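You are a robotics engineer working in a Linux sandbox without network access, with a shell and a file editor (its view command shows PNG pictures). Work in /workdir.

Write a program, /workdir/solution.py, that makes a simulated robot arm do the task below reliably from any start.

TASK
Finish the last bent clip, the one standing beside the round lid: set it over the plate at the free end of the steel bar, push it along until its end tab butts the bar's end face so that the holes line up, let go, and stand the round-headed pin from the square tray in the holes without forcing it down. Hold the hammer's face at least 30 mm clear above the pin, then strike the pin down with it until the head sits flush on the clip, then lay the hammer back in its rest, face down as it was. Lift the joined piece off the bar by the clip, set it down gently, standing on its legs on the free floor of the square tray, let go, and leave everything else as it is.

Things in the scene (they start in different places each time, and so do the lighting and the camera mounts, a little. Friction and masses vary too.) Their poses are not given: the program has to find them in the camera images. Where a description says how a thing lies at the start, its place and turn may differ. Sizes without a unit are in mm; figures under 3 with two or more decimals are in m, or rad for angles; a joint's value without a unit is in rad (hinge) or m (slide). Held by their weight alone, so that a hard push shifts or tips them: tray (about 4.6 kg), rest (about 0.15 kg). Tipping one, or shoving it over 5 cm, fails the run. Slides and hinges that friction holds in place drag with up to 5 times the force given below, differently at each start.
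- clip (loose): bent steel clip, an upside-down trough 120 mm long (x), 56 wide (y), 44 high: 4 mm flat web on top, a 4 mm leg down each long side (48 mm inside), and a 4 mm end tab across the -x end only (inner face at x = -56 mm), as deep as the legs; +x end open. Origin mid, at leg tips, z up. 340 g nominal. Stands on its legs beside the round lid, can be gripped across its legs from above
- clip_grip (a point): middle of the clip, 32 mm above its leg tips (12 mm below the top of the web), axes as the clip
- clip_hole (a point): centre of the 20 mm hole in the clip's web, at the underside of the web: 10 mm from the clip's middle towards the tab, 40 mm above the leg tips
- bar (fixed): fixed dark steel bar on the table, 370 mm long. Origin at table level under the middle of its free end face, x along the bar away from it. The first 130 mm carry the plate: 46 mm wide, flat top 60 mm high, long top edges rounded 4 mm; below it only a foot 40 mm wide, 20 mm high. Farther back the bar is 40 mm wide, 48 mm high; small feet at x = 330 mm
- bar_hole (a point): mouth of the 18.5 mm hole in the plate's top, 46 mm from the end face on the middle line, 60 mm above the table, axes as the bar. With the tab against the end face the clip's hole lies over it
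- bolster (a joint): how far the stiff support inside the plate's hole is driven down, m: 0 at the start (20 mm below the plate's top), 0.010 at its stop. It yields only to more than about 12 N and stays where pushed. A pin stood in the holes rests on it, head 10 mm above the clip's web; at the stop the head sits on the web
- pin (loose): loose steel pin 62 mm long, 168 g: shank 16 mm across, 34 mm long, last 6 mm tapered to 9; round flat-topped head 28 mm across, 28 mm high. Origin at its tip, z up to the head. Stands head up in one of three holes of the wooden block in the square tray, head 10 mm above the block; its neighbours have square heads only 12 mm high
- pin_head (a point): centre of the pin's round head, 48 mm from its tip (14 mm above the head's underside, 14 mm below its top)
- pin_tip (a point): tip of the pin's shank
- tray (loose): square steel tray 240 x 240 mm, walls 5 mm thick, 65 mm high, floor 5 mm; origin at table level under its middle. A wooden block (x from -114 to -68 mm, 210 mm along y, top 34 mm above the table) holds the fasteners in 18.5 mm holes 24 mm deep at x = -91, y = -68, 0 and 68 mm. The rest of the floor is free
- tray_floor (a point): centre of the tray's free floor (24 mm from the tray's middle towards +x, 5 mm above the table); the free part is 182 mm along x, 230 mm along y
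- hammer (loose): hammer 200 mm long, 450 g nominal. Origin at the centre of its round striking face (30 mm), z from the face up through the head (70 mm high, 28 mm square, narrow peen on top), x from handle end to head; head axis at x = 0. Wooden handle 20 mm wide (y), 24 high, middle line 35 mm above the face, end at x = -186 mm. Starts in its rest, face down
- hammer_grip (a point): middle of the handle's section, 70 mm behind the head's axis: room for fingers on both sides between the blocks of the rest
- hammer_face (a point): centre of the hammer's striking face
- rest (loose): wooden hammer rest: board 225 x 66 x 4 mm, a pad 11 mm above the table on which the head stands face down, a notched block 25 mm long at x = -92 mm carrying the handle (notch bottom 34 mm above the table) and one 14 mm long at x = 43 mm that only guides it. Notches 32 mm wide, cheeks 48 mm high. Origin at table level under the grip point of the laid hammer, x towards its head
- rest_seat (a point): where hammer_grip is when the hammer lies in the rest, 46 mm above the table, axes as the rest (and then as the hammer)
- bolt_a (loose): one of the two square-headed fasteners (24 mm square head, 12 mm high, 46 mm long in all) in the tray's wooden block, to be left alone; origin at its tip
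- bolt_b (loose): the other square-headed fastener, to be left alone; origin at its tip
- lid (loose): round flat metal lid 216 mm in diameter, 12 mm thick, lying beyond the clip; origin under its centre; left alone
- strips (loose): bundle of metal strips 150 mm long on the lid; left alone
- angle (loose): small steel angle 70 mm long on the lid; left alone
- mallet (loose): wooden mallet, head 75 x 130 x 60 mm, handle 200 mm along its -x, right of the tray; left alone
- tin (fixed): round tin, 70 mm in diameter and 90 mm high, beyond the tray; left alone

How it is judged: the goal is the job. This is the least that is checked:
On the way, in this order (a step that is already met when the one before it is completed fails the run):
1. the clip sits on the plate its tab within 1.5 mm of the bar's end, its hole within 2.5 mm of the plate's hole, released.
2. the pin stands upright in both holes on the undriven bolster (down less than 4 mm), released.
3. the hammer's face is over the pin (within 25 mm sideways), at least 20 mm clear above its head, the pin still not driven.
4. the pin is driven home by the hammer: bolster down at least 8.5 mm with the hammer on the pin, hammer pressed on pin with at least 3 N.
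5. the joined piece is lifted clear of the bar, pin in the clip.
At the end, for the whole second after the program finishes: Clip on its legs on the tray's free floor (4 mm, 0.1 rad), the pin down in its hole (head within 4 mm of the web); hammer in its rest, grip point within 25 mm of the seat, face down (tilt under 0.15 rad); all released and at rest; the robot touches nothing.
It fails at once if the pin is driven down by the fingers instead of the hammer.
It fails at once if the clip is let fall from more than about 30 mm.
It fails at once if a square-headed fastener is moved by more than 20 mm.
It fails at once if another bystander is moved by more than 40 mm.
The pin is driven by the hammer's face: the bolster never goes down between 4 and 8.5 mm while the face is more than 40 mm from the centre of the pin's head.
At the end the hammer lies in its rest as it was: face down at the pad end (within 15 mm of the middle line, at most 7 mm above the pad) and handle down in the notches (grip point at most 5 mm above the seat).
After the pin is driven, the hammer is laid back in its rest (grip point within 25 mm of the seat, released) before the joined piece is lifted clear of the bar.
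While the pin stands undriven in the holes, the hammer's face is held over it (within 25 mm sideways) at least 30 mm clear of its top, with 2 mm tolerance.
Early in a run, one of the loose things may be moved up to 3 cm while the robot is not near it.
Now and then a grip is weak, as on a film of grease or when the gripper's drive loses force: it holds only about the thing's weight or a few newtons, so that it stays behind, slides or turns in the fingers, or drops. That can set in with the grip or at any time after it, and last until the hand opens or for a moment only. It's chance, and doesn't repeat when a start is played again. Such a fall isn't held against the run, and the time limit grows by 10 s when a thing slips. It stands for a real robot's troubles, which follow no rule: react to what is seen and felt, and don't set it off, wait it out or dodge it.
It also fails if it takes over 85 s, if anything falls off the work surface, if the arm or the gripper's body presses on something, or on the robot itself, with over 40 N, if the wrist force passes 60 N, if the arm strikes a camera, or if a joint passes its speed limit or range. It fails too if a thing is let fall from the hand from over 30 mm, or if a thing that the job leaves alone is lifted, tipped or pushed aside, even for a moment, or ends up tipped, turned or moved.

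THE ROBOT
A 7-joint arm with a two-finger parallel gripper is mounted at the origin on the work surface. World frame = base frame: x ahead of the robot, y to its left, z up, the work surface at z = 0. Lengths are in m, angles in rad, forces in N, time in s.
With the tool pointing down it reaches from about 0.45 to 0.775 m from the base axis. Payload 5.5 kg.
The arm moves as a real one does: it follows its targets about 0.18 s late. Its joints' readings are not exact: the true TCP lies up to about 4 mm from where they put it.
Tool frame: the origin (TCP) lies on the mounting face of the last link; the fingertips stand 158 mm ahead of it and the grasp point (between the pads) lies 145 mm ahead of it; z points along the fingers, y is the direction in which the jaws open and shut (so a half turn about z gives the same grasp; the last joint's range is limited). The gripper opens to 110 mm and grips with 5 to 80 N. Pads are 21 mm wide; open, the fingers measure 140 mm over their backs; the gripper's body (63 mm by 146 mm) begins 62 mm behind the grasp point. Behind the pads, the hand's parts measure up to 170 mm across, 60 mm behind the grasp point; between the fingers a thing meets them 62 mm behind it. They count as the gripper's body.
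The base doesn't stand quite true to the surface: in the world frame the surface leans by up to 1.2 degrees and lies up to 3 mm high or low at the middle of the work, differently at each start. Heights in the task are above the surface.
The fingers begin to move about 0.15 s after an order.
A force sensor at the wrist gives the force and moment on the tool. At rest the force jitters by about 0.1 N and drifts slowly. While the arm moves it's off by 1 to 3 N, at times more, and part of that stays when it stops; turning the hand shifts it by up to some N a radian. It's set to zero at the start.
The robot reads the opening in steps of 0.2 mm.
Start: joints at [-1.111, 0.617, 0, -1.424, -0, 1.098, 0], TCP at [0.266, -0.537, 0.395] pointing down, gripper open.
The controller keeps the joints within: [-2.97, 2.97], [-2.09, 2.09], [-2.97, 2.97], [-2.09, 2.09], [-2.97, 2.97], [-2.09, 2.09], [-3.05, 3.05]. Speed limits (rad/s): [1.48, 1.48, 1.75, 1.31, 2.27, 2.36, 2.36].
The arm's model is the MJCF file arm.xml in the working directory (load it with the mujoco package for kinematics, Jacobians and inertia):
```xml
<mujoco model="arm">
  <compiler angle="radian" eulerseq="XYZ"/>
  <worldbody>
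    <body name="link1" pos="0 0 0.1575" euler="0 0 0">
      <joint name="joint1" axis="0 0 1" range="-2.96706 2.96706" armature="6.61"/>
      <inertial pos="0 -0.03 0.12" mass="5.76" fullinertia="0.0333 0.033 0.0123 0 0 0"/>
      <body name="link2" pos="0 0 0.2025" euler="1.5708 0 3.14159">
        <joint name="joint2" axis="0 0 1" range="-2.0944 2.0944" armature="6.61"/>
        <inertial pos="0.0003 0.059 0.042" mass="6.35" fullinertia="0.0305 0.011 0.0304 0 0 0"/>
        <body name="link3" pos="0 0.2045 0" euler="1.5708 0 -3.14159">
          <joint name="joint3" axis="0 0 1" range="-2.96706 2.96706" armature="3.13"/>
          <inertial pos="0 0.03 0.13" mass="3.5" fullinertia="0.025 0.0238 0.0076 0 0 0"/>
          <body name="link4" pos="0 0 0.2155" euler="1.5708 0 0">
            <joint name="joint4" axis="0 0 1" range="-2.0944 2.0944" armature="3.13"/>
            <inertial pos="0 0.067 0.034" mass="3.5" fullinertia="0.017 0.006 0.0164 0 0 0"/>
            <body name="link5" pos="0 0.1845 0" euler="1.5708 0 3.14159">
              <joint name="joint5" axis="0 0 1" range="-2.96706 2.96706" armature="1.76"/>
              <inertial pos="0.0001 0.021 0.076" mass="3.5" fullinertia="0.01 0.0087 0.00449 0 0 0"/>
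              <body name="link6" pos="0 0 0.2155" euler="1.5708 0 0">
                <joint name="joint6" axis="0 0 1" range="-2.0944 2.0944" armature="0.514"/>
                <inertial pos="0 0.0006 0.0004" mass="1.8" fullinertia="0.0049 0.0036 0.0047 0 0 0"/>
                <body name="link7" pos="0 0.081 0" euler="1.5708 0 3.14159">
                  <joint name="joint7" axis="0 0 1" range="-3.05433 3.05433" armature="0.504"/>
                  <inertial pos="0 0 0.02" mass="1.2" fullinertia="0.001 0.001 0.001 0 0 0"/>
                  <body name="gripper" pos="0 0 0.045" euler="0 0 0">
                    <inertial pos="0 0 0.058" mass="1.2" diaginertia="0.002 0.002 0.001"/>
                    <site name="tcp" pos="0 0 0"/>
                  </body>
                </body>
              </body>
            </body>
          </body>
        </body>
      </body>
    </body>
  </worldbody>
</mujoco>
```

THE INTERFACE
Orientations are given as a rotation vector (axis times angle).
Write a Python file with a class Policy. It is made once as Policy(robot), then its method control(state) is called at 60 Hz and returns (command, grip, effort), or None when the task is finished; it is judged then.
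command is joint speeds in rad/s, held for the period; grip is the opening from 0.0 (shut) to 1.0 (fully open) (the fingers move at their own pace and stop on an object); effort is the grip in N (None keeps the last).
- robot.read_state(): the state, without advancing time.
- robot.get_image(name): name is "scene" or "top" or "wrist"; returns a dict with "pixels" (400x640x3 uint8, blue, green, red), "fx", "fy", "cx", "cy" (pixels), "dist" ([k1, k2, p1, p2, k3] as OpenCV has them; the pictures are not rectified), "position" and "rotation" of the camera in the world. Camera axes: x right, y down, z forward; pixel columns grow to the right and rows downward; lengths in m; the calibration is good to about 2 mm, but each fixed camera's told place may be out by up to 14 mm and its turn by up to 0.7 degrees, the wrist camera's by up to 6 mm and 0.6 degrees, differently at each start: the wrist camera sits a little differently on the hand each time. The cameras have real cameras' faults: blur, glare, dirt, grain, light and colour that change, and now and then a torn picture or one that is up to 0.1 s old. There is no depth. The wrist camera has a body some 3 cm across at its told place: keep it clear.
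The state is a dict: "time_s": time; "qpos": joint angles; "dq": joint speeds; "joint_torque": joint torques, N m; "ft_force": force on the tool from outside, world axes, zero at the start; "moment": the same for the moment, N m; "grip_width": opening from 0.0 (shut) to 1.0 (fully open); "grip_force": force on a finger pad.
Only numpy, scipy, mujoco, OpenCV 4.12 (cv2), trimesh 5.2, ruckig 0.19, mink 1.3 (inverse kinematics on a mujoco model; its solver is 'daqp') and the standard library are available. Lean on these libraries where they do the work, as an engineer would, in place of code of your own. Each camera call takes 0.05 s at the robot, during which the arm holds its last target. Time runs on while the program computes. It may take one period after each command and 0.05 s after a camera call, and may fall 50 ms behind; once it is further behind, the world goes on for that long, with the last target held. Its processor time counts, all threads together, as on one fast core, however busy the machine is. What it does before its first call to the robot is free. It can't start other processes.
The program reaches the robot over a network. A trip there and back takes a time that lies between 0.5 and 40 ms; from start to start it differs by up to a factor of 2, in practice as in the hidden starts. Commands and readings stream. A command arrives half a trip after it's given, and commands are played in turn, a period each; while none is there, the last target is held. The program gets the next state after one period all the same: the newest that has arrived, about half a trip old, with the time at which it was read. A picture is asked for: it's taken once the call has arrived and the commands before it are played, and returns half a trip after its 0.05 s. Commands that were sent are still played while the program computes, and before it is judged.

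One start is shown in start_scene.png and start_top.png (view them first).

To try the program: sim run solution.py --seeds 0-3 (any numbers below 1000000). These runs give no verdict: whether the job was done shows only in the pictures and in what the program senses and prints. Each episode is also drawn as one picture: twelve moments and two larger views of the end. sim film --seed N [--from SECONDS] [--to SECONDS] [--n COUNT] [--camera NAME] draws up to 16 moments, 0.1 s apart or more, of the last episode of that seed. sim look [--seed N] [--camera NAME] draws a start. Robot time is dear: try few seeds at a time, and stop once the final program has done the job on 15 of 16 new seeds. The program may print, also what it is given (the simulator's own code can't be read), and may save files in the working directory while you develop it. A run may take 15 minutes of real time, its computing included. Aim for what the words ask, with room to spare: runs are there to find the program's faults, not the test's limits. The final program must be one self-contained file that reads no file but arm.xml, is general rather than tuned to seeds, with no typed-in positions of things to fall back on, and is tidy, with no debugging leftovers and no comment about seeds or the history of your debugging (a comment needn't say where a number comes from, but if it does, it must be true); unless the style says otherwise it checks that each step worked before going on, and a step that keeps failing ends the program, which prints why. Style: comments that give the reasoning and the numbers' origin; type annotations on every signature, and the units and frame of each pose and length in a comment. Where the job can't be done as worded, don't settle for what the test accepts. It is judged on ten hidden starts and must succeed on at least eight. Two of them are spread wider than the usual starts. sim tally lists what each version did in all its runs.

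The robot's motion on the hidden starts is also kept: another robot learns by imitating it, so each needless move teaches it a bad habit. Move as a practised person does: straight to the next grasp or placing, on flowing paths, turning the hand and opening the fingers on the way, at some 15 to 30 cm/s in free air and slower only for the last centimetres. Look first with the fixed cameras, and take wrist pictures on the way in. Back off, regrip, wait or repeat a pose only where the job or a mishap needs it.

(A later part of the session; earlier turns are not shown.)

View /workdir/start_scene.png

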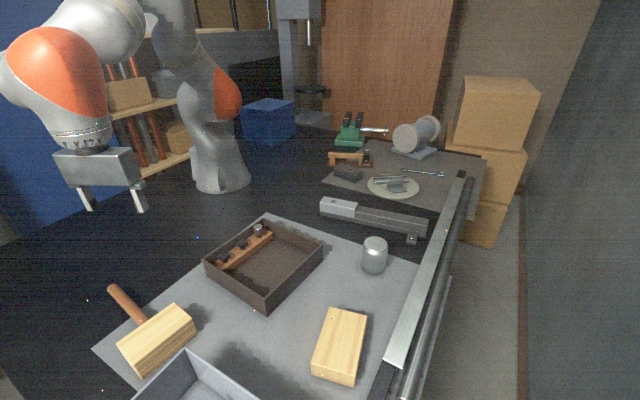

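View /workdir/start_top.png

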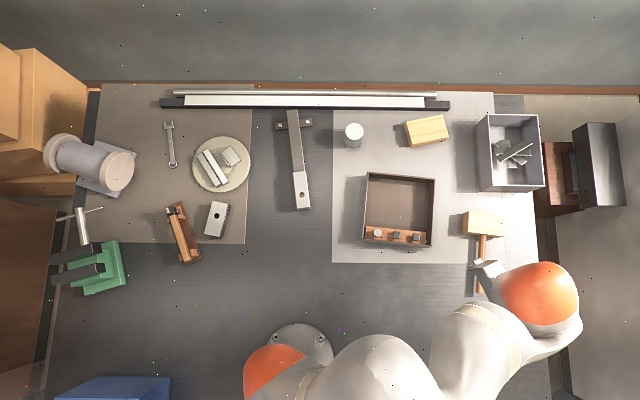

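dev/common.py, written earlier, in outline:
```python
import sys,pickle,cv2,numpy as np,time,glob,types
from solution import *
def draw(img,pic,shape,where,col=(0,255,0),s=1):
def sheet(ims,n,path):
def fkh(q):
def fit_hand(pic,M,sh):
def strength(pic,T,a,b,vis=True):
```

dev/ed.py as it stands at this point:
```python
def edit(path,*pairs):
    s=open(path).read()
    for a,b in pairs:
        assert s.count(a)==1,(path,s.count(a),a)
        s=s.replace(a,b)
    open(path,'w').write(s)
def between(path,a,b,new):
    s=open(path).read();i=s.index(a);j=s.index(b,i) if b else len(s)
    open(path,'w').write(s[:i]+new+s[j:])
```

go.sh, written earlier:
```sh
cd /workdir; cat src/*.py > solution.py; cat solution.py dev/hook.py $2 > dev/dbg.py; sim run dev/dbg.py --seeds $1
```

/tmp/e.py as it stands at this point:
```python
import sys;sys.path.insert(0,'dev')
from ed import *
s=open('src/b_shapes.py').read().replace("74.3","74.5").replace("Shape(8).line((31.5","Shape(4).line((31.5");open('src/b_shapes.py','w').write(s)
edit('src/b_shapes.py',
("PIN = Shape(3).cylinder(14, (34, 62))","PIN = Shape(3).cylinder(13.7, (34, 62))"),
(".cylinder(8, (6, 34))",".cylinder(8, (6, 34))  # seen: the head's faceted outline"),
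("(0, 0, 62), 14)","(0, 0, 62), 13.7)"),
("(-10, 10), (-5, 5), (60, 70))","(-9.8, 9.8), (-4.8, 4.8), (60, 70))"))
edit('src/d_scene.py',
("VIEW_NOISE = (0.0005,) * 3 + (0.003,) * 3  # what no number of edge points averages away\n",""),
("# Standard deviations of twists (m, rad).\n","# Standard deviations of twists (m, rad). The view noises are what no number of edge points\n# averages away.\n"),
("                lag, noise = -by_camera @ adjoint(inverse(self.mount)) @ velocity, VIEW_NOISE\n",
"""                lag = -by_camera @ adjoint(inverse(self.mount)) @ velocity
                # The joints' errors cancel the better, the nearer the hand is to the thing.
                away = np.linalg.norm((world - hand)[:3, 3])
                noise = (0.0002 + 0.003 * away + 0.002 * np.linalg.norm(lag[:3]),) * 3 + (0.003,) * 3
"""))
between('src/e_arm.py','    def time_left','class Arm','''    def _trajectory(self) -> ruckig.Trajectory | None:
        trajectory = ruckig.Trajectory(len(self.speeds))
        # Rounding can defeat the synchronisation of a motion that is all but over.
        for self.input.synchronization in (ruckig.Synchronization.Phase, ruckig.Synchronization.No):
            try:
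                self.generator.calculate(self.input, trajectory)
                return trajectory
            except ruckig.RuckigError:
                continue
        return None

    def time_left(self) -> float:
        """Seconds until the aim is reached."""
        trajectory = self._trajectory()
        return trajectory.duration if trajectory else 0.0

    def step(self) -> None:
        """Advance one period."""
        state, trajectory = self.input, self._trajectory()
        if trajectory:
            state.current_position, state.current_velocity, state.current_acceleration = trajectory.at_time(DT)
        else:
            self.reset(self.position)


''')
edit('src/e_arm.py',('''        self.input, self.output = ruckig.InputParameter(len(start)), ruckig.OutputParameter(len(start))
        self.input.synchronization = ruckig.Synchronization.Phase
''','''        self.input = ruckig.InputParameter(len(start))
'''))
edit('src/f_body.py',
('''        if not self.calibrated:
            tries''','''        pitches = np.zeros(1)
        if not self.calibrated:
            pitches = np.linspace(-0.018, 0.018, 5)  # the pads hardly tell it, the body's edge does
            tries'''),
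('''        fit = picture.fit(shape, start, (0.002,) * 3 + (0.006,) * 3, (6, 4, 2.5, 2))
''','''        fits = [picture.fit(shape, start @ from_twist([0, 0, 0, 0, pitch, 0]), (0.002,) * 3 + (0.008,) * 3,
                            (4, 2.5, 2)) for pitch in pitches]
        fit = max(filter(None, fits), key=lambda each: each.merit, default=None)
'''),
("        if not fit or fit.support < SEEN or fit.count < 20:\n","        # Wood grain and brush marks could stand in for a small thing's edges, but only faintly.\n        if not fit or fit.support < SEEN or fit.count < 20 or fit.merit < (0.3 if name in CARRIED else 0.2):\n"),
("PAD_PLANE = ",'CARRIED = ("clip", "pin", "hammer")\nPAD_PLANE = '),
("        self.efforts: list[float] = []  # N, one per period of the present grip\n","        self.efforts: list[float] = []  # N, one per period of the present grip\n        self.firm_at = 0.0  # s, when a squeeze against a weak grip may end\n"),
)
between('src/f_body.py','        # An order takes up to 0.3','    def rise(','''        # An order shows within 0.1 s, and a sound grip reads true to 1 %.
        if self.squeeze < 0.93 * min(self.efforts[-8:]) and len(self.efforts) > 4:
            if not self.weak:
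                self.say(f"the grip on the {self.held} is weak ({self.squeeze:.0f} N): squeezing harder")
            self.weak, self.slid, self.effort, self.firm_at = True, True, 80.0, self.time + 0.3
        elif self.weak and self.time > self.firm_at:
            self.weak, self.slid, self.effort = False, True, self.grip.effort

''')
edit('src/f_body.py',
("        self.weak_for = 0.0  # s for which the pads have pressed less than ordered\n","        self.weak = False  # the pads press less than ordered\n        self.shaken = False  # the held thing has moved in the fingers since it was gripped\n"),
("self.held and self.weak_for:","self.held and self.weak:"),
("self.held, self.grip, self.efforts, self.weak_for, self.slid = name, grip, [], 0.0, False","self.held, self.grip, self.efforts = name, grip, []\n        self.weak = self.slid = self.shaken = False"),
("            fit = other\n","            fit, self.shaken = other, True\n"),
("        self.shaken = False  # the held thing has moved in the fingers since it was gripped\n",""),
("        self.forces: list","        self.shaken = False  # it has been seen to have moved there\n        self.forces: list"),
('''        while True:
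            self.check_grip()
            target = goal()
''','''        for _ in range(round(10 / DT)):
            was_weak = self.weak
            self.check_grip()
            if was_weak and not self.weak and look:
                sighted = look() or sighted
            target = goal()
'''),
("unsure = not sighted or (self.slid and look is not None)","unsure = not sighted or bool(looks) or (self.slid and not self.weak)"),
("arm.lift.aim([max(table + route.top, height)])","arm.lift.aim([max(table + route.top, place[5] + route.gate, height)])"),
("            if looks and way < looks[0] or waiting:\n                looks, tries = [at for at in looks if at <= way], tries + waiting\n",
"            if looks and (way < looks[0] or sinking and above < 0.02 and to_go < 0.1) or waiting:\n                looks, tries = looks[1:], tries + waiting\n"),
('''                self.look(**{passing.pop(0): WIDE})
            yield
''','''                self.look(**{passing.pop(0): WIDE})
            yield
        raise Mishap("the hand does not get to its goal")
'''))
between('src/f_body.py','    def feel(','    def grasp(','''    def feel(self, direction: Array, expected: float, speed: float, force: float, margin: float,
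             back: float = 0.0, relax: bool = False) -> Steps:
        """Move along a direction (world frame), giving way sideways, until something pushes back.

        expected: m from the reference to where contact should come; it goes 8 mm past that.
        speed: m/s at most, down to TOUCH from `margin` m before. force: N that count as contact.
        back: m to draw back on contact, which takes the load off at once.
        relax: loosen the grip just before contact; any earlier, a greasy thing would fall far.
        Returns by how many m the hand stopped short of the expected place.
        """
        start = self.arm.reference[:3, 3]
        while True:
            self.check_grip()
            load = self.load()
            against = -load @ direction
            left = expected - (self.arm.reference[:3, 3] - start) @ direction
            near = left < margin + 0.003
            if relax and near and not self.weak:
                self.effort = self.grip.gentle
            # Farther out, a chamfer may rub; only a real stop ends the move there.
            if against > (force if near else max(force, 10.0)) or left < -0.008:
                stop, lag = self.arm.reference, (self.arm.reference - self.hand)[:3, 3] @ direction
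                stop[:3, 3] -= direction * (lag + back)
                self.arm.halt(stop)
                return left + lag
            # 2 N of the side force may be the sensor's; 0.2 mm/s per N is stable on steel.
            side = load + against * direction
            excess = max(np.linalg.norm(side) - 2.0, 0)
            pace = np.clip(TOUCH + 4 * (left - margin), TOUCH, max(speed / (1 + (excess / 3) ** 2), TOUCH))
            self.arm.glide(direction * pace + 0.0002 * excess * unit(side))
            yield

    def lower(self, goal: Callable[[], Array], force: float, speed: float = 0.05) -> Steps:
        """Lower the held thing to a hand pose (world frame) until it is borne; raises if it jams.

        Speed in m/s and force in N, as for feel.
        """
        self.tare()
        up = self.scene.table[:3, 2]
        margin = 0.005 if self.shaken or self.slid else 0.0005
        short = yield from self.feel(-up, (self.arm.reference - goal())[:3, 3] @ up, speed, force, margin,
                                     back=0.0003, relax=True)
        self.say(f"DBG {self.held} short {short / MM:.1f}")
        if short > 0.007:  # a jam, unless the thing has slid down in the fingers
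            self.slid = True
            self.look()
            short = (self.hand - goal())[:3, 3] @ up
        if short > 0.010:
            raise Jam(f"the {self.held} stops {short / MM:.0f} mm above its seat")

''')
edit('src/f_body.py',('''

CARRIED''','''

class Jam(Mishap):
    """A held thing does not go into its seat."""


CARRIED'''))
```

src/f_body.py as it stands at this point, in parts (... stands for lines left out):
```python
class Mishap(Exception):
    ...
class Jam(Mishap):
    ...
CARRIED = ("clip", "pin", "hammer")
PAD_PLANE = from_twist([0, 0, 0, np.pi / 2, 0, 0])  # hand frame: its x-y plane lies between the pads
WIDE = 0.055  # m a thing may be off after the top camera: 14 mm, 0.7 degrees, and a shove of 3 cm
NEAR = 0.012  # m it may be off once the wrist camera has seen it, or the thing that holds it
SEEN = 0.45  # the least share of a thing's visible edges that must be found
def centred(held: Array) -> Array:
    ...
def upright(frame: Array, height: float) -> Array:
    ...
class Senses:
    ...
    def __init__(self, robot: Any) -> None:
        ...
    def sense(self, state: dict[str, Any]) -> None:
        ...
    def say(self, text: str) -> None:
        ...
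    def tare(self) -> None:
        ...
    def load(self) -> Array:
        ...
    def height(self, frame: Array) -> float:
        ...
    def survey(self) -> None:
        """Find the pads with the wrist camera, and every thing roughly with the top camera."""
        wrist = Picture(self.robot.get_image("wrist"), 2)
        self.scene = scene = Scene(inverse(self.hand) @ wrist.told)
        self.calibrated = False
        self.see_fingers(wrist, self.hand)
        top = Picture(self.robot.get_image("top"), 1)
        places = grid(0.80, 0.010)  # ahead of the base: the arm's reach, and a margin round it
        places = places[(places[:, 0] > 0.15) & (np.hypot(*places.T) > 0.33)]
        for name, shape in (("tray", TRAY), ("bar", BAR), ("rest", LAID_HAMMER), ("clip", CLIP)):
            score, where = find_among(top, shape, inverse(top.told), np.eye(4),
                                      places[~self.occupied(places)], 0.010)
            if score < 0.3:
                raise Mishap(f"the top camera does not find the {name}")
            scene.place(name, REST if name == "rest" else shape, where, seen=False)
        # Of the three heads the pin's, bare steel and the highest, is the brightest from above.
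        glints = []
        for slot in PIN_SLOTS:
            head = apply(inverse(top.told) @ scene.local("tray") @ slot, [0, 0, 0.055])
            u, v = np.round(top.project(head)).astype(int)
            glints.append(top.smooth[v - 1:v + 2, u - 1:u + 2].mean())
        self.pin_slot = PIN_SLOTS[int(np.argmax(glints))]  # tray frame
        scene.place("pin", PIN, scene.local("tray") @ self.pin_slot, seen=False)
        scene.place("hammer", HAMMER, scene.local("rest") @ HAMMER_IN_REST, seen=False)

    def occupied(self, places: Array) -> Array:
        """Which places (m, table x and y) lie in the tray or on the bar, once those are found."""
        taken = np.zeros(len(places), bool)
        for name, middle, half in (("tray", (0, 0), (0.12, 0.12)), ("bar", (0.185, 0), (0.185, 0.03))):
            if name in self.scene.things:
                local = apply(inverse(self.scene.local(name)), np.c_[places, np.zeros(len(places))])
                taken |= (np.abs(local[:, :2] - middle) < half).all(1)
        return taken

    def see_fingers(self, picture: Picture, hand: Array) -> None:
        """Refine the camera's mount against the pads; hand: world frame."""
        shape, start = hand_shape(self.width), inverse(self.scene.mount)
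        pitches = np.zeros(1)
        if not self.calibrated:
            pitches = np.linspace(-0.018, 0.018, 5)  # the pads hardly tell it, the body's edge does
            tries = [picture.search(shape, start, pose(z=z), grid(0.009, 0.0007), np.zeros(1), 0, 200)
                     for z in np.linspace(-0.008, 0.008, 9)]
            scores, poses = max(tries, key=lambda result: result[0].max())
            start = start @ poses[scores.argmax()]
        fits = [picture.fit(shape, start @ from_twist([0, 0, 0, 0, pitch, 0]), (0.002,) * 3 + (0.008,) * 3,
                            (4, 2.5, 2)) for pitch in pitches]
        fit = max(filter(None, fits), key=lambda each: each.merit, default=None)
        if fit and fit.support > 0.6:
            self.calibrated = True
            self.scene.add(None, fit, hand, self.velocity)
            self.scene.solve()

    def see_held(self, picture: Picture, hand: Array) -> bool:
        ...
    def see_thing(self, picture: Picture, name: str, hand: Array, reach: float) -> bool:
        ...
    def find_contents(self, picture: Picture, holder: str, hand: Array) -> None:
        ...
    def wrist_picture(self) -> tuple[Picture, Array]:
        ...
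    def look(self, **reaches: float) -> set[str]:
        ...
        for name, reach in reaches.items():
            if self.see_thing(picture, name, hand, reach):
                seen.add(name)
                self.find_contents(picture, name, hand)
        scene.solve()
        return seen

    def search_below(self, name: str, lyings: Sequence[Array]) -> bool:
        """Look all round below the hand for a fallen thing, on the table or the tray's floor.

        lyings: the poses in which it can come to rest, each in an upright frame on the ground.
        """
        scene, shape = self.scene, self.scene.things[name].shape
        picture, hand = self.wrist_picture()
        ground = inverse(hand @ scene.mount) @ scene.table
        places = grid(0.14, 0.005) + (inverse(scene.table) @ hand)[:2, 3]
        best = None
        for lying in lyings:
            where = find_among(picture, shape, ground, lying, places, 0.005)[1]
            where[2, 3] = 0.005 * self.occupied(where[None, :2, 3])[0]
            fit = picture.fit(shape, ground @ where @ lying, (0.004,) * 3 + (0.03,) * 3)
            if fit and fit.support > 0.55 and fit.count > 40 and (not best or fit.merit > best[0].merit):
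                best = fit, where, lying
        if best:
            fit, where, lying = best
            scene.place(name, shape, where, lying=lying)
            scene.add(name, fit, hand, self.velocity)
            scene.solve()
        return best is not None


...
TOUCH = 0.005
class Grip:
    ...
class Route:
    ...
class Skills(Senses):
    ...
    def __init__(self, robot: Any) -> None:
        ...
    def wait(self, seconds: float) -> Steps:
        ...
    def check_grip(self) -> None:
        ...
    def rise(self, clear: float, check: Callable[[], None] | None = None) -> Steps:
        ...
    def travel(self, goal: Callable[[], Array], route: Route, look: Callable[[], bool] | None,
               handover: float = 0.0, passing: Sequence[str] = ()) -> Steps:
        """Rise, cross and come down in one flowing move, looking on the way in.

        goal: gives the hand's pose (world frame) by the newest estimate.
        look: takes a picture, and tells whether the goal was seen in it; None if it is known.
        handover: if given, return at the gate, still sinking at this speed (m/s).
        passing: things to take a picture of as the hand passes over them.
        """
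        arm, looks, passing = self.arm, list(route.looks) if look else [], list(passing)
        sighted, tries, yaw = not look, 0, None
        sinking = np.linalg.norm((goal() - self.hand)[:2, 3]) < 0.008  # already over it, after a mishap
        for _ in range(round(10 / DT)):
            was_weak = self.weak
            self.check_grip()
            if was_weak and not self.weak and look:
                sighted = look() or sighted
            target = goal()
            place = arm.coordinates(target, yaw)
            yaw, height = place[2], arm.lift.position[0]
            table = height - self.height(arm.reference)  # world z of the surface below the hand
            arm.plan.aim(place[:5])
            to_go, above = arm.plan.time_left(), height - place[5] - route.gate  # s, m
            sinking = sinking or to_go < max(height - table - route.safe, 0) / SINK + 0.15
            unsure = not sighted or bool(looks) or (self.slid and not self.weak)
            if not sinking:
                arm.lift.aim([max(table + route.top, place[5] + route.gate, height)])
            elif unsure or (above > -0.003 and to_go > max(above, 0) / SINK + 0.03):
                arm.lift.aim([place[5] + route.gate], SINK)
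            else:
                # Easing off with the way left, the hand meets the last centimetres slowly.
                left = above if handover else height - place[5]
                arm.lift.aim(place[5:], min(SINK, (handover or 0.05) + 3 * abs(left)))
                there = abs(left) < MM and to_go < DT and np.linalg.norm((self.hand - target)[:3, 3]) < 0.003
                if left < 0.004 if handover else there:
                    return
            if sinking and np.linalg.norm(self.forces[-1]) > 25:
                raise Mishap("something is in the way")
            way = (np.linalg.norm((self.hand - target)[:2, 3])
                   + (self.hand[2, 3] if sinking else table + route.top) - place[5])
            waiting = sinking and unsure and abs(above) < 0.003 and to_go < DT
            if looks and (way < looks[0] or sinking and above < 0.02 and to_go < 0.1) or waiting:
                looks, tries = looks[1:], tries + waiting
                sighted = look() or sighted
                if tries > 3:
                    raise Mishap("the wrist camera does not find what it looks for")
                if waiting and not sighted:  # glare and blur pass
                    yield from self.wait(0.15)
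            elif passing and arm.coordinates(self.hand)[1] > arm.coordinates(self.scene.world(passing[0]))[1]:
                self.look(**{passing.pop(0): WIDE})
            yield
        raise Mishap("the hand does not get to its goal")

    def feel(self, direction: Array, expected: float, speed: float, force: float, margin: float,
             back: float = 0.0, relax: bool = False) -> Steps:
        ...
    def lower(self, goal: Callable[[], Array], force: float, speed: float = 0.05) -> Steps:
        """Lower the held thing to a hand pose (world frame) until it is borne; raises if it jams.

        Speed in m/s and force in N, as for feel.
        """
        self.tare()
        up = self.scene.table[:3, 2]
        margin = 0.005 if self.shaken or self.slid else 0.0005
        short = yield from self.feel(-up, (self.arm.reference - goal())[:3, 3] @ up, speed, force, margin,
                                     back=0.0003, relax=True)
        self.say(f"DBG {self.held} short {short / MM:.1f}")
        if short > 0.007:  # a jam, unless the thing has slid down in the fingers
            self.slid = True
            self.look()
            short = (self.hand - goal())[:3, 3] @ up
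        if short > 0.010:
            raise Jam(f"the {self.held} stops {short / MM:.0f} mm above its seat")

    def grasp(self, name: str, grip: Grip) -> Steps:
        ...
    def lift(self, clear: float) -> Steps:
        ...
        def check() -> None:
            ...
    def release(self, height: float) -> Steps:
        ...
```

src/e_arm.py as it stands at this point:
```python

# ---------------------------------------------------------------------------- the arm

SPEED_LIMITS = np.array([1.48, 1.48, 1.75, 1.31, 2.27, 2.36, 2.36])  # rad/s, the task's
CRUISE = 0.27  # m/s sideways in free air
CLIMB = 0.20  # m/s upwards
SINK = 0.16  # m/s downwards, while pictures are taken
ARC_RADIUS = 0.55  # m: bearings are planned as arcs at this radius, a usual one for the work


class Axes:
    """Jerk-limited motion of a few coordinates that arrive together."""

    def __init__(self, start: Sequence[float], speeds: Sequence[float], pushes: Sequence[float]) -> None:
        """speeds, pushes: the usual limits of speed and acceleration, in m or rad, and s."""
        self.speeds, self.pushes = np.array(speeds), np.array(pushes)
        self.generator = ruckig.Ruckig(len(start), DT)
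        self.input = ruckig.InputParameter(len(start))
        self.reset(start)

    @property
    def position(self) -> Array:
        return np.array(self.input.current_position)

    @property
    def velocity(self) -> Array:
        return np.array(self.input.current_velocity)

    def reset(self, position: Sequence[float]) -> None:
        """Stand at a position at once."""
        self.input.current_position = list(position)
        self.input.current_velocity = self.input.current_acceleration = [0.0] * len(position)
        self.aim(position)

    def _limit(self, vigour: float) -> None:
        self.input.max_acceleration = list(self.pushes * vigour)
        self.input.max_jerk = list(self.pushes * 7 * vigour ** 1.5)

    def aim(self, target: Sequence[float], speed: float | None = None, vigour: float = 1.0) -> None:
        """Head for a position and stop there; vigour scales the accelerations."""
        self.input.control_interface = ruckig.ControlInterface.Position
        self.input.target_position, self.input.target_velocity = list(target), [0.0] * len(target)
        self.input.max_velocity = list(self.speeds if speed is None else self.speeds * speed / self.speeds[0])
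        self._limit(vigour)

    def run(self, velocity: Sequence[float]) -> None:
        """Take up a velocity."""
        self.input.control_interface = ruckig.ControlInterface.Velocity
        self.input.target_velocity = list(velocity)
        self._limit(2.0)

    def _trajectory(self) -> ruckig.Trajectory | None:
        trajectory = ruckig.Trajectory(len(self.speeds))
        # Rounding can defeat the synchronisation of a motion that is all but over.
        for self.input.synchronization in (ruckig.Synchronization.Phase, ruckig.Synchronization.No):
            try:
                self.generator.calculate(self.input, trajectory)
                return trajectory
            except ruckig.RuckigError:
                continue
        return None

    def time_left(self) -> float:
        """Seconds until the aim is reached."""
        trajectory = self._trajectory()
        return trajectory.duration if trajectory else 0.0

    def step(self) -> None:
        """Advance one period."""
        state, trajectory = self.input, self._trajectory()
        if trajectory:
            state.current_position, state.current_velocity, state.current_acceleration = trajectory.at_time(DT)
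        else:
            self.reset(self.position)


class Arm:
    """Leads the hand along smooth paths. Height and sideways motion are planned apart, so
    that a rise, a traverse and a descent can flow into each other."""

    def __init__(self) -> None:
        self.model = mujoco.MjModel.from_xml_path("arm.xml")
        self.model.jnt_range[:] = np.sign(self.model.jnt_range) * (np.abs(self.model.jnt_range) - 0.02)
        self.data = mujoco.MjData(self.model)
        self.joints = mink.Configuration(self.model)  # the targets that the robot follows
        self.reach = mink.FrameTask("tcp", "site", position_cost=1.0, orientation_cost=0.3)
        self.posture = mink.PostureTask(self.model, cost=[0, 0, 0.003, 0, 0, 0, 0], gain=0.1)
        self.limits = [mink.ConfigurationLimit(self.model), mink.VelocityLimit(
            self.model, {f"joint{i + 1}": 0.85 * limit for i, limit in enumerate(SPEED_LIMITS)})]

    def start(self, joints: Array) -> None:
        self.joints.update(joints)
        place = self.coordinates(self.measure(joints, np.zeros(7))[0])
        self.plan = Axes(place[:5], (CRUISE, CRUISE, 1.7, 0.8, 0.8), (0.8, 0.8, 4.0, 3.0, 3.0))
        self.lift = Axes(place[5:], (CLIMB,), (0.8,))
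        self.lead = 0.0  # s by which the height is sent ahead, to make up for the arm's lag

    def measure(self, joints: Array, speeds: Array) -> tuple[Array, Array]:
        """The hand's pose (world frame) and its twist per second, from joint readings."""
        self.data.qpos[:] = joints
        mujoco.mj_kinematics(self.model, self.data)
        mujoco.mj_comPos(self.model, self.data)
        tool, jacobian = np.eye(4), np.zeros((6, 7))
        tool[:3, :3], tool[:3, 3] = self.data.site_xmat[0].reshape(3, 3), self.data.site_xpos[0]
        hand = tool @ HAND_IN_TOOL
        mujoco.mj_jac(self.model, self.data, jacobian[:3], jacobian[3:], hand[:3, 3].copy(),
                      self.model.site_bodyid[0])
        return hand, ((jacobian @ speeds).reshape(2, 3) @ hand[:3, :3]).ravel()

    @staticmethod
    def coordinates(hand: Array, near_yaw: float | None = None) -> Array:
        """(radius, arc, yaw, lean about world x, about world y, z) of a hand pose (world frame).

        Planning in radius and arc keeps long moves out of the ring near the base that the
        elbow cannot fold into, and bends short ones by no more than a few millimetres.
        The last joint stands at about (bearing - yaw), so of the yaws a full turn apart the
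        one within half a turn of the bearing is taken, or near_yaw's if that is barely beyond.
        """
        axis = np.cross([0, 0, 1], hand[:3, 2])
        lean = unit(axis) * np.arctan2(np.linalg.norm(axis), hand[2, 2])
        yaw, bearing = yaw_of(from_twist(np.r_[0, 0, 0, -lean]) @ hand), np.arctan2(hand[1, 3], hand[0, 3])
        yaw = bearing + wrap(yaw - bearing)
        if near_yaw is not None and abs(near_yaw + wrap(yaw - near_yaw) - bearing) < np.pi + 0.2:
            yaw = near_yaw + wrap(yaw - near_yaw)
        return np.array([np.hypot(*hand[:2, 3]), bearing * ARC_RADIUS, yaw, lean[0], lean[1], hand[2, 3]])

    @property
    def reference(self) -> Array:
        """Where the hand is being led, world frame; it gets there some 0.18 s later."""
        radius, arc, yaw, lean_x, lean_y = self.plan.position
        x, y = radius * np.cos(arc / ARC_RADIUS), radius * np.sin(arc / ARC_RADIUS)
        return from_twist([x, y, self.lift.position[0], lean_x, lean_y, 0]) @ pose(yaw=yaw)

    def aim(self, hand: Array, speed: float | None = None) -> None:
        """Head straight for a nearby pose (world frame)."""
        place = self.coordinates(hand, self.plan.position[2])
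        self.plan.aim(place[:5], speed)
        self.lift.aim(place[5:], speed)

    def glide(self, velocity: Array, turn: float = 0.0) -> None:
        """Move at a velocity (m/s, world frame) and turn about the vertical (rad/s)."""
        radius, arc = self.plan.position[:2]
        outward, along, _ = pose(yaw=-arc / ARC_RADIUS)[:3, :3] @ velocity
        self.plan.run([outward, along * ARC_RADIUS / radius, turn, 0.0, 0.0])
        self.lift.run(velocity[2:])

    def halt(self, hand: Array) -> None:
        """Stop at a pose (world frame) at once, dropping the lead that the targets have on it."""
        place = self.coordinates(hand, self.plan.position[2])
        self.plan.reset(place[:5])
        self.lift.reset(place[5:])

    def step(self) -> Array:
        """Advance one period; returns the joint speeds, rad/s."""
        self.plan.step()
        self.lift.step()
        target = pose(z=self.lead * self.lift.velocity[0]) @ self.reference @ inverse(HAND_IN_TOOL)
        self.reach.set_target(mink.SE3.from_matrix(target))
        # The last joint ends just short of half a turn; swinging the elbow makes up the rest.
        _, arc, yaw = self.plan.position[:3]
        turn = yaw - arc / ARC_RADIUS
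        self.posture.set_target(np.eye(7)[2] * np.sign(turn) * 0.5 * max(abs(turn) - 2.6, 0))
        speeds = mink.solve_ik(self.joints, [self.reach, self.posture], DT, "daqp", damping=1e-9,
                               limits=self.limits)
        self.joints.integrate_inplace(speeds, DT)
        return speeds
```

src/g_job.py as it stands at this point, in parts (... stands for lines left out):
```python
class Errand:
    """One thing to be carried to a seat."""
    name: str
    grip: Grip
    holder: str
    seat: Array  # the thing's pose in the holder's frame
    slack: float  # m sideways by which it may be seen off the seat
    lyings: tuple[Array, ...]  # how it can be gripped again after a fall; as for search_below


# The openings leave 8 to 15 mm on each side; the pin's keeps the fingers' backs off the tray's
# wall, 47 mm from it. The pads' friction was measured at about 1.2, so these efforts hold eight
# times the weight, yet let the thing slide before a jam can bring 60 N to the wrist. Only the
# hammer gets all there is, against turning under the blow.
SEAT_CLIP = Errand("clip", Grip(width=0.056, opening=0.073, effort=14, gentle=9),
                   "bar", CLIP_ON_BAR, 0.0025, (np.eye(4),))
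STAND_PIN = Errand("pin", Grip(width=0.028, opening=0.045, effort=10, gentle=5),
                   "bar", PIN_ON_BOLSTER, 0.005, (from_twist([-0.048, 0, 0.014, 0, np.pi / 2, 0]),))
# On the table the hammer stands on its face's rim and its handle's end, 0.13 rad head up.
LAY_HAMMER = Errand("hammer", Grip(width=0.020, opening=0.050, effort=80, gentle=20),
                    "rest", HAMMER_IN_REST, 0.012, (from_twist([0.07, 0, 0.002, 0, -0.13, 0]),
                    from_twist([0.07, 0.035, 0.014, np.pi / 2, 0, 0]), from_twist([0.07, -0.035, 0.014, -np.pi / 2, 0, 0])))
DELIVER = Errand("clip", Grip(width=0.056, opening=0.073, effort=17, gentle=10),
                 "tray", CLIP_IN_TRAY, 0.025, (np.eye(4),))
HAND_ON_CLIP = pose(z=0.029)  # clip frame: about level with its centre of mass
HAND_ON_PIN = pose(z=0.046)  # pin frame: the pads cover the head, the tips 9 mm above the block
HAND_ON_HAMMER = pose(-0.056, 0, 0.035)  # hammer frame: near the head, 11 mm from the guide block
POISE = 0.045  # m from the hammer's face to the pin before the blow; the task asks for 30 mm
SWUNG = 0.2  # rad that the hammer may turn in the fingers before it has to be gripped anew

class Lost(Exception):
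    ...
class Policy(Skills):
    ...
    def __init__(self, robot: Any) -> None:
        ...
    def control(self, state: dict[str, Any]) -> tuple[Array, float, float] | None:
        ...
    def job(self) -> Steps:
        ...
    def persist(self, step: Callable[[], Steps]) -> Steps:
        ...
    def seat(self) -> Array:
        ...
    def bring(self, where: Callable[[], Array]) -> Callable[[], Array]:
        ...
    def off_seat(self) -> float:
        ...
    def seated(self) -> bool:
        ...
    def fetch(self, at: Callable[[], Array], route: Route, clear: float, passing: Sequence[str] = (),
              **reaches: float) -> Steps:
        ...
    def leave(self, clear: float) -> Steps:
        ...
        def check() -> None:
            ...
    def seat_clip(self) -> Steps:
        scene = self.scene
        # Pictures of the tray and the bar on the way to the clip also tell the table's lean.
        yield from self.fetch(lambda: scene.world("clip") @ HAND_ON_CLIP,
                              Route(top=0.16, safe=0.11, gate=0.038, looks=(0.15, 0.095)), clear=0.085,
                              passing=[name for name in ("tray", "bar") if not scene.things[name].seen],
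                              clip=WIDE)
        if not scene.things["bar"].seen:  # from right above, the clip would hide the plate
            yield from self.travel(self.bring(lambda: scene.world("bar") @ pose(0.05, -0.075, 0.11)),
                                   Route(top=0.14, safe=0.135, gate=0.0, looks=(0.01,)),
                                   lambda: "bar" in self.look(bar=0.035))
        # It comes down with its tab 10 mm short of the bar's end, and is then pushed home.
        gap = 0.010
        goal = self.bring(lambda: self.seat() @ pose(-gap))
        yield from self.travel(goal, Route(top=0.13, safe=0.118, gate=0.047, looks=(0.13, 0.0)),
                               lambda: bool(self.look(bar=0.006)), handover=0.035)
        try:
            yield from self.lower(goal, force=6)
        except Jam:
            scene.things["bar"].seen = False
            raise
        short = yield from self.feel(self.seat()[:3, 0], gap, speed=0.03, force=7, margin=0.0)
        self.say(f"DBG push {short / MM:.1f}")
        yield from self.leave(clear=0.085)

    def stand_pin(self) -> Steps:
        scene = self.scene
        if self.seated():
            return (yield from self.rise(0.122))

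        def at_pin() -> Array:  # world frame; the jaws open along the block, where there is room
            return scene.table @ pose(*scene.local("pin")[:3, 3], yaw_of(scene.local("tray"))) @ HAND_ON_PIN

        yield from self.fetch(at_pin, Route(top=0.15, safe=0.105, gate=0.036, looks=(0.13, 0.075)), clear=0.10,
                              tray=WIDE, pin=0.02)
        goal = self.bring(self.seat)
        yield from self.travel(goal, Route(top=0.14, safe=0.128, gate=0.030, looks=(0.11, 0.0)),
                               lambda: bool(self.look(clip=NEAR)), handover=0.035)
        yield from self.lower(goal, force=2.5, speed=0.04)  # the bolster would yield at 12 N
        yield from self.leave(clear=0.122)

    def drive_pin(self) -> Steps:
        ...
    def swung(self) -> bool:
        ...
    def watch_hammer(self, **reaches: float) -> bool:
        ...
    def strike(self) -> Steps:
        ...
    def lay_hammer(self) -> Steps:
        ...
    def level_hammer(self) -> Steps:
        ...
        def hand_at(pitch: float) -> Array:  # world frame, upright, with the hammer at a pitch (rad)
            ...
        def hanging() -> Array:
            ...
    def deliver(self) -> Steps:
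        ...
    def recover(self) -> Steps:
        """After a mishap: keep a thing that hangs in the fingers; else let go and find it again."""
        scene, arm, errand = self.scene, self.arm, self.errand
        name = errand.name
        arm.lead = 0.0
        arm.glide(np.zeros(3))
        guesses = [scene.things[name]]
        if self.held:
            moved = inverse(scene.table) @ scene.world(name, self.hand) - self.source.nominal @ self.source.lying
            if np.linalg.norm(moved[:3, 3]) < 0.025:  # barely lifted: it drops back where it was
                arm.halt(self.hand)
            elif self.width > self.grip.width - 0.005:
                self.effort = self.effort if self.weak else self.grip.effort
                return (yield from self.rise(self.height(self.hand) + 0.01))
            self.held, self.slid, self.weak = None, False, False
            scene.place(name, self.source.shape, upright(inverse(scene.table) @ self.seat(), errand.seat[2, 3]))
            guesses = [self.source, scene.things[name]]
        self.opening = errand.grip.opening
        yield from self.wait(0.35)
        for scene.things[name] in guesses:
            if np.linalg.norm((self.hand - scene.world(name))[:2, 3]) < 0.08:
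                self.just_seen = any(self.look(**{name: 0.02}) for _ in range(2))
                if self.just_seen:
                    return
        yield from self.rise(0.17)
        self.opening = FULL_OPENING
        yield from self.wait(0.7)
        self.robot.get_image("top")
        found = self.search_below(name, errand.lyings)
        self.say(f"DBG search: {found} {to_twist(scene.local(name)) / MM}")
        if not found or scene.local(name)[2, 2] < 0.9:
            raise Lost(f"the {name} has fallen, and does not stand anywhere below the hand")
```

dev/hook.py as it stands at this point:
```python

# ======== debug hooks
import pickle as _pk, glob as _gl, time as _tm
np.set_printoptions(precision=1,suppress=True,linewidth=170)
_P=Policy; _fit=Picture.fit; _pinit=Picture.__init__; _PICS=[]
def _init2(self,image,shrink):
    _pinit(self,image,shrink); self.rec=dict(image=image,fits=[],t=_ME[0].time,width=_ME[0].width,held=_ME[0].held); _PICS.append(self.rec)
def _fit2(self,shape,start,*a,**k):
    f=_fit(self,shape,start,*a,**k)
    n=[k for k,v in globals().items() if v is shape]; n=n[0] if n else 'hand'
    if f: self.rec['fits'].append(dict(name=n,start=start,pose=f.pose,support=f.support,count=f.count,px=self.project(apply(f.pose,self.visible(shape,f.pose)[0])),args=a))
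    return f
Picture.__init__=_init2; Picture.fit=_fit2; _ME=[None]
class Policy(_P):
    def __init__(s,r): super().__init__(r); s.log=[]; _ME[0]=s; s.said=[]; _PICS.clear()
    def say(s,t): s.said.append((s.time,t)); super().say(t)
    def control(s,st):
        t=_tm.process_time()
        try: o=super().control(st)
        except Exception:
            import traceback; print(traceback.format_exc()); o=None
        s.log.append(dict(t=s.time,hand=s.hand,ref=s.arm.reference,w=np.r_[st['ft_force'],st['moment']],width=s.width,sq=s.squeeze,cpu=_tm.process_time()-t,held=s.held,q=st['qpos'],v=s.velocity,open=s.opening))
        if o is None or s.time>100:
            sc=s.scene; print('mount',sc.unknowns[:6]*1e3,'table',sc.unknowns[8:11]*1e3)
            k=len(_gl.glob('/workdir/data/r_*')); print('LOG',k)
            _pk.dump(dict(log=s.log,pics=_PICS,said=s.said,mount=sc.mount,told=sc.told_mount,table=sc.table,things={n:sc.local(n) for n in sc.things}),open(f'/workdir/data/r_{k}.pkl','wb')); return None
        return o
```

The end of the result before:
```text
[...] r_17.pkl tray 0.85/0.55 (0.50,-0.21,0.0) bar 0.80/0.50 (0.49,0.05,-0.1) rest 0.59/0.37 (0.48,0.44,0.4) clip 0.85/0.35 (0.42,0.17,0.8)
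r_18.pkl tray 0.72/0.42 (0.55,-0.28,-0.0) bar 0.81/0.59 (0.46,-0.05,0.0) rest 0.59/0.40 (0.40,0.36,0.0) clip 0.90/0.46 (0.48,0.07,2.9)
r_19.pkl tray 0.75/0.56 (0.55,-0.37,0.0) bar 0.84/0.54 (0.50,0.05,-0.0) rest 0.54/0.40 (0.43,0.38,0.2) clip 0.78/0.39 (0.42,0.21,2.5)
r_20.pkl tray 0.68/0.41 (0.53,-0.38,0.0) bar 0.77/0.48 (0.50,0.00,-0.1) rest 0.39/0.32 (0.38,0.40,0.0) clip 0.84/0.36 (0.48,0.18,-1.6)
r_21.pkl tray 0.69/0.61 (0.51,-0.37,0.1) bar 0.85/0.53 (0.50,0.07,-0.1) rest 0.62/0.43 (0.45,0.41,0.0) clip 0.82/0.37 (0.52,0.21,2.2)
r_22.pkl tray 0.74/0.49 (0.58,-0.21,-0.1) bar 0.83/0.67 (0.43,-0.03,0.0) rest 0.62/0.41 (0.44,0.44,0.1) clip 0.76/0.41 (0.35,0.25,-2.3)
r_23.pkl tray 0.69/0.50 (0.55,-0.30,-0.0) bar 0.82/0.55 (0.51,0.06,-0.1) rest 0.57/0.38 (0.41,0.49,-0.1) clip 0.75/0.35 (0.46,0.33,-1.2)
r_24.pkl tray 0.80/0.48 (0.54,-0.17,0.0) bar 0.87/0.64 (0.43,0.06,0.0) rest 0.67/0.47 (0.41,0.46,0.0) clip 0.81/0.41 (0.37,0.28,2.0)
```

```bash
cd /workdir && cat > dev/t_flip.py <<'E'
from common import *
seen=set()
files=sorted(glob.glob('data/r_*.pkl'),key=lambda f:int(f[7:-4]))
for f in files:
    d=pickle.load(open(f,'rb'))
    if len(d['pics'])<2: continue
    top=Picture(d['pics'][1]['image'],1)
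    key=tuple(np.round(top.told[:3,3],5))
    if key in seen: continue
    seen.add(key)
    places = grid(0.80, 0.010); places = places[(places[:, 0] > 0.15) & (np.hypot(*places.T) > 0.33)&(places[:,1]>-.2)]
    out=[]
    for name, shape in (("bar", BAR),("rest", LAID_HAMMER), ("clip", FAR_CLIP)):
        P=places if name=='bar' else places[places[:,1]>d['things']['bar'][1,3]+.05]
        sc,w=find_among(top,shape,inverse(top.told),np.eye(4),P,0.01)
        mid=pose(.185) if name=='bar' else np.eye(4)
        f2,_=top.search(shape,inverse(top.told),w@mid@pose(yaw=np.pi)@inverse(mid),grid(.03,.002),np.radians(np.arange(-8,9,2)),0,150)
        out.append(f"{name} {sc:.2f}/{f2.max():.2f}")
    print(f[5:],' '.join(out))
E
OMP_NUM_THREADS=1 python dev/t_flip.py
```

```text
r_0.pkl bar 0.72/0.48 rest 0.55/0.39 clip 0.79/0.50
r_1.pkl bar 0.78/0.54 rest 0.64/0.46 clip 0.66/0.43
r_2.pkl bar 0.70/0.47 rest 0.50/0.35 clip 0.67/0.40
r_3.pkl bar 0.79/0.53 rest 0.61/0.43 clip 0.83/0.58
r_4.pkl bar 0.85/0.68 rest 0.60/0.40 clip 0.80/0.50
r_5.pkl bar 0.67/0.44 rest 0.44/0.28 clip 0.76/0.55
r_6.pkl bar 0.81/0.60 rest 0.50/0.31 clip 0.83/0.52
r_7.pkl bar 0.86/0.67 rest 0.61/0.42 clip 0.82/0.56
r_8.pkl bar 0.87/0.61 rest 0.59/0.39 clip 0.86/0.57
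r_9.pkl bar 0.76/0.55 rest 0.52/0.34 clip 0.65/0.42
r_10.pkl bar 0.79/0.55 rest 0.58/0.40 clip 0.81/0.50
r_11.pkl bar 0.81/0.52 rest 0.50/0.34 clip 0.77/0.54
r_13.pkl bar 0.65/0.41 rest 0.36/0.24 clip 0.73/0.50
r_14.pkl bar 0.76/0.52 rest 0.58/0.42 clip 0.87/0.59
r_15.pkl bar 0.69/0.44 rest 0.40/0.26 clip 0.61/0.44
r_16.pkl bar 0.80/0.63 rest 0.48/0.34 clip 0.67/0.48
r_17.pkl bar 0.80/0.56 rest 0.56/0.40 clip 0.85/0.57
r_18.pkl bar 0.81/0.66 rest 0.57/0.38 clip 0.90/0.60
r_19.pkl bar 0.84/0.60 rest 0.54/0.37 clip 0.78/0.52
r_20.pkl bar 0.77/0.59 rest 0.44/0.33 clip 0.84/0.58
r_21.pkl bar 0.85/0.59 rest 0.63/0.42 clip 0.82/0.54
r_22.pkl bar 0.83/0.65 rest 0.62/0.39 clip 0.76/0.52
r_23.pkl bar 0.82/0.56 rest 0.57/0.36 clip 0.75/0.50
r_24.pkl bar 0.87/0.61 rest 0.67/0.43 clip 0.81/0.59
```

```bash
cd /workdir && python - <<'E'
import sys; sys.path.insert(0,'dev')
from ed import *
between('src/f_body.py','        top = Picture(self.robot.get_image("top"), 1)\n','        # Of the three heads',
'''        top = Picture(self.robot.get_image("top"), 1)
        places = grid(0.80, 0.010)  # ahead of the base: the arm's reach, and a margin round it
        places = places[(places[:, 0] > 0.15) & (np.hypot(*places.T) > 0.33)]
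        for name, far, shape in (("tray", TRAY, TRAY), ("bar", BAR, BAR),
                                 ("rest", LAID_HAMMER, REST), ("clip", FAR_CLIP, CLIP)):
            for _ in range(3):
                score, where = find_among(top, far, inverse(top.told), np.eye(4), places, 0.010)
                if score > 0.25:
                    break
                top = Picture(self.robot.get_image("top"), 1)  # it may have been torn or glared
            else:
                raise Mishap(f"the top camera does not find the {name}")
            scene.place(name, shape, where, seen=False)
            places = places[~self.covers(name, places)]
            if name == "tray":  # right of it lies the mallet, whose handle looks like the hammer's
                places = places[places[:, 1] > where[1, 3]]
''')
between('src/f_body.py','    def occupied(','    def see_fingers',
'''    def covers(self, name: str, places: Array) -> Array:
        """Which places (m, table x and y) lie within a thing's outline."""
        local = apply(inverse(self.scene.local(name)), np.c_[places, np.zeros(len(places))])[:, :2]
        corners = self.scene.things[name].shape.edges[:, :2]
        return ((local > corners.min(0)) & (local < corners.max(0))).all(1)

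''')
between('src/f_body.py','    def search_below(','\n\n# ------',
'''    def search_below(self, name: str, lying: Array) -> bool:
        """Look all round below the hand for a fallen thing, on the table or the tray's floor.

        lying: the pose in which it comes to rest, in an upright frame on the ground.
        """
        scene, shape = self.scene, self.scene.things[name].shape
        picture, hand = self.wrist_picture()
        ground = inverse(hand @ scene.mount) @ scene.table
        places = grid(0.14, 0.005) + (inverse(scene.table) @ hand)[:2, 3]
        where = find_among(picture, shape, ground, lying, places, 0.005)[1]
        where[2, 3] = CLIP_IN_TRAY[2, 3] * self.covers("tray", where[None, :2, 3])[0]
        fit = picture.fit(shape, ground @ where @ lying, (0.004,) * 3 + (0.03,) * 3)
        if not fit or fit.support < 0.55 or fit.count < 40:
            return False
        scene.place(name, shape, where, lying=lying)
        scene.add(name, fit, hand, self.velocity)
        scene.solve()
        return True
''')
edit('src/f_body.py',
('        self.say(f"DBG {self.held} short {short / MM:.1f}")\n',''),
('''            if not sinking:
                arm.lift.aim([max(table + route.top, place[5] + route.gate, height)])
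            elif unsure or (above > -0.003 and to_go > max(above, 0) / SINK + 0.03):
''','''            # Open fingers have 8 mm to spare on each side, so they may line up as they go down.
            askew = handover or np.abs(arm.plan.position - place[:5]) @ [1, 1, 0.05, 0, 0] > 0.005
            if not sinking:
                arm.lift.aim([max(table + route.top, place[5] + route.gate, height)])
            elif unsure or (askew and above > -0.003 and to_go > max(above, 0) / SINK + 0.03):
'''))
edit('src/e_arm.py',("(CRUISE, CRUISE, 1.7, 0.8, 0.8)","(CRUISE, CRUISE, 1.5, 0.8, 0.8)"))
edit('src/g_job.py',
("    lyings: tuple[Array, ...]  # how it can be gripped again after a fall; as for search_below\n",
 "    lying: Array | None  # how it must land to be gripped again after a fall; as for search_below\n"),
('''CLIP_ON_BAR, 0.0025, (np.eye(4),))''','''CLIP_ON_BAR, 0.0025, np.eye(4))'''),
('''0.005, (from_twist([-0.048, 0, 0.014, 0, np.pi / 2, 0]),))''','''0.005, None)'''),
('''0.012, (from_twist([0.07, 0, 0.002, 0, -0.13, 0]),
                    from_twist([0.07, 0.035, 0.014, np.pi / 2, 0, 0]), from_twist([0.07, -0.035, 0.014, -np.pi / 2, 0, 0])))''',
'''0.012, from_twist([0.07, 0, 0.002, 0, -0.13, 0]))'''),
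('''0.025, (np.eye(4),))''','''0.025, np.eye(4))'''),
('''        short = yield from self.feel(self.seat()[:3, 0], gap, speed=0.03, force=7, margin=0.0)
        self.say(f"DBG push {short / MM:.1f}")
''','''        yield from self.feel(self.seat()[:3, 0], gap, speed=0.03, force=7, margin=0.0)
'''),
('''        yield from self.lower(goal, force=2.5, speed=0.04)  # the bolster would yield at 12 N
''','''        # Little more than the pin's weight ends the move: the bolster would yield at 12 N.
        yield from self.lower(goal, force=1.8, speed=0.04)
'''))
between('src/g_job.py','        self.opening = errand.grip.opening\n        yield from self.wait(0.35)',None,
'''        def found() -> bool:
            for scene.things[name] in guesses:
                below = np.linalg.norm((self.hand - scene.world(name))[:2, 3]) < 0.08
                if below and any(self.look(**{name: 0.02}) for _ in range(2)):
                    return True
            return False

        self.opening = errand.grip.opening
        yield from self.wait(0.35)  # for the fingers to open, and the thing to settle
        self.just_seen = found()
        if self.just_seen:
            return
        yield from self.rise(0.17)  # a wider view, and another angle on any glare
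        self.opening = FULL_OPENING
        yield from self.wait(0.7)
        if not found() and (errand.lying is None or not self.search_below(name, errand.lying)):
            raise Lost(f"the {name} does not stand upright anywhere below the hand")
''')
edit('src/g_job.py',("""            guesses = [self.source, scene.things[name]]
""","""            guesses = [self.source, scene.things[name]]

"""))
# keep the measured shortfall of each touch in the debug hook
s=open('dev/hook.py').read()
s=s.replace("    def control(s,st):","""    def feel(s,*a,**k):
        r=yield from super().feel(*a,**k)
        s.say(f"DBG {s.held} short {r*1e3:.1f}"); return r
    def control(s,st):""")
open('dev/hook.py','w').write(s)
E
cat > dev/f_swing.py <<'E'
# fault: the hammer's grip goes greasy (5 N, reading unchanged) in mid-air, until the hand opens
_Q=Policy
class Policy(_Q):
    fault=None
    def control(s,st):
        if s.fault=='on':
            st=dict(st); st['grip_force']=s.effort
        o=super().control(st)
        if o is None: return o
        k=len(_gl.glob('/workdir/data/r_*')) if not hasattr(s,'k') else s.k
        s.k=k
        if s.fault is None and s.held=='hammer' and s.height(s.hand)>0.14 and (s.driven or k%2==1):
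            s.fault='on'; s.say('FAULT on')
        if s.fault=='on':
            if s.held!='hammer': s.fault='done'
            else: return o[0],o[1],5.0
        return o
E
bash dev/go.sh 25-26 dev/f_swing.py | grep -v drawn
```

```text
seed 25: ran (50.6 s, 0.87 s of it while the program computed)
  peaks (forces smoothed over 0.04 s; joint_speed as a share of its limit): {'wrist_N': 26.82, 'joint_speed': 0.5}
  printed:
      9.8 s  DBG clip short -0.6
     10.9 s  DBG clip short -0.8
     11.5 s  the clip is in its seat on the bar, 0.5 mm off
     17.8 s  DBG pin short -2.3
     18.4 s  the pin is in its seat on the bar, 0.8 mm off
     22.7 s  FAULT on
     24.0 s  the hammer has moved in the fingers: 78 mm, 1.13 rad
     24.0 s  the hammer has swung in the fingers
     29.7 s  DBG hammer short -5.2
     31.8 s  the hammer lies 13.5 mm off its seat
     36.9 s  DBG hammer short 0.2
     36.9 s  the pin is home: it takes 23 N, -0.8 mm from where flush was expected
     41.0 s  DBG hammer short -1.9
     41.6 s  the hammer is in its seat on the rest, 0.2 mm off
     48.2 s  DBG clip short 1.2
     48.8 s  the clip is in its seat on the tray, 0.2 mm off
     48.9 s  done
    mount [ 4.3 -3.6 -1.1 -1.7  4.   5.4] table [-0.1 -1.9  5.7]
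    LOG 25
seed 26: ran (54.04 s, 0.87 s of it while the program computed)
  peaks (forces smoothed over 0.04 s; joint_speed as a share of its limit): {'wrist_N': 33.8, 'joint_speed': 0.63}
  printed:
     10.1 s  DBG clip short 0.3
     11.1 s  DBG clip short -0.2
     11.7 s  the clip is in its seat on the bar, 0.3 mm off
     19.1 s  DBG pin short -1.2
     19.7 s  the pin is in its seat on the bar, 0.6 mm off
     23.7 s  FAULT on
     24.8 s  the hammer has moved in the fingers: 86 mm, 1.18 rad
     24.8 s  the hammer has swung in the fingers
     29.9 s  DBG hammer short -4.1
     32.0 s  the hammer is in its seat on the rest, 1.0 mm off
     33.8 s  something is in the way
     40.8 s  DBG hammer short 2.2
     40.8 s  the pin is home: it takes 30 N, 1.2 mm from where flush was expected
     44.1 s  DBG hammer short 0.6
     44.7 s  the hammer is in its seat on the rest, 0.3 mm off
     51.6 s  DBG clip short 0.4
     52.2 s  the clip is in its seat on the tray, 0.2 mm off
     52.2 s  done
    mount [ 1.4 -4.5 -1.   7.2  5.  -3.7] table [-3.7 -3.1  5. ]
    LOG 26
2 run
```

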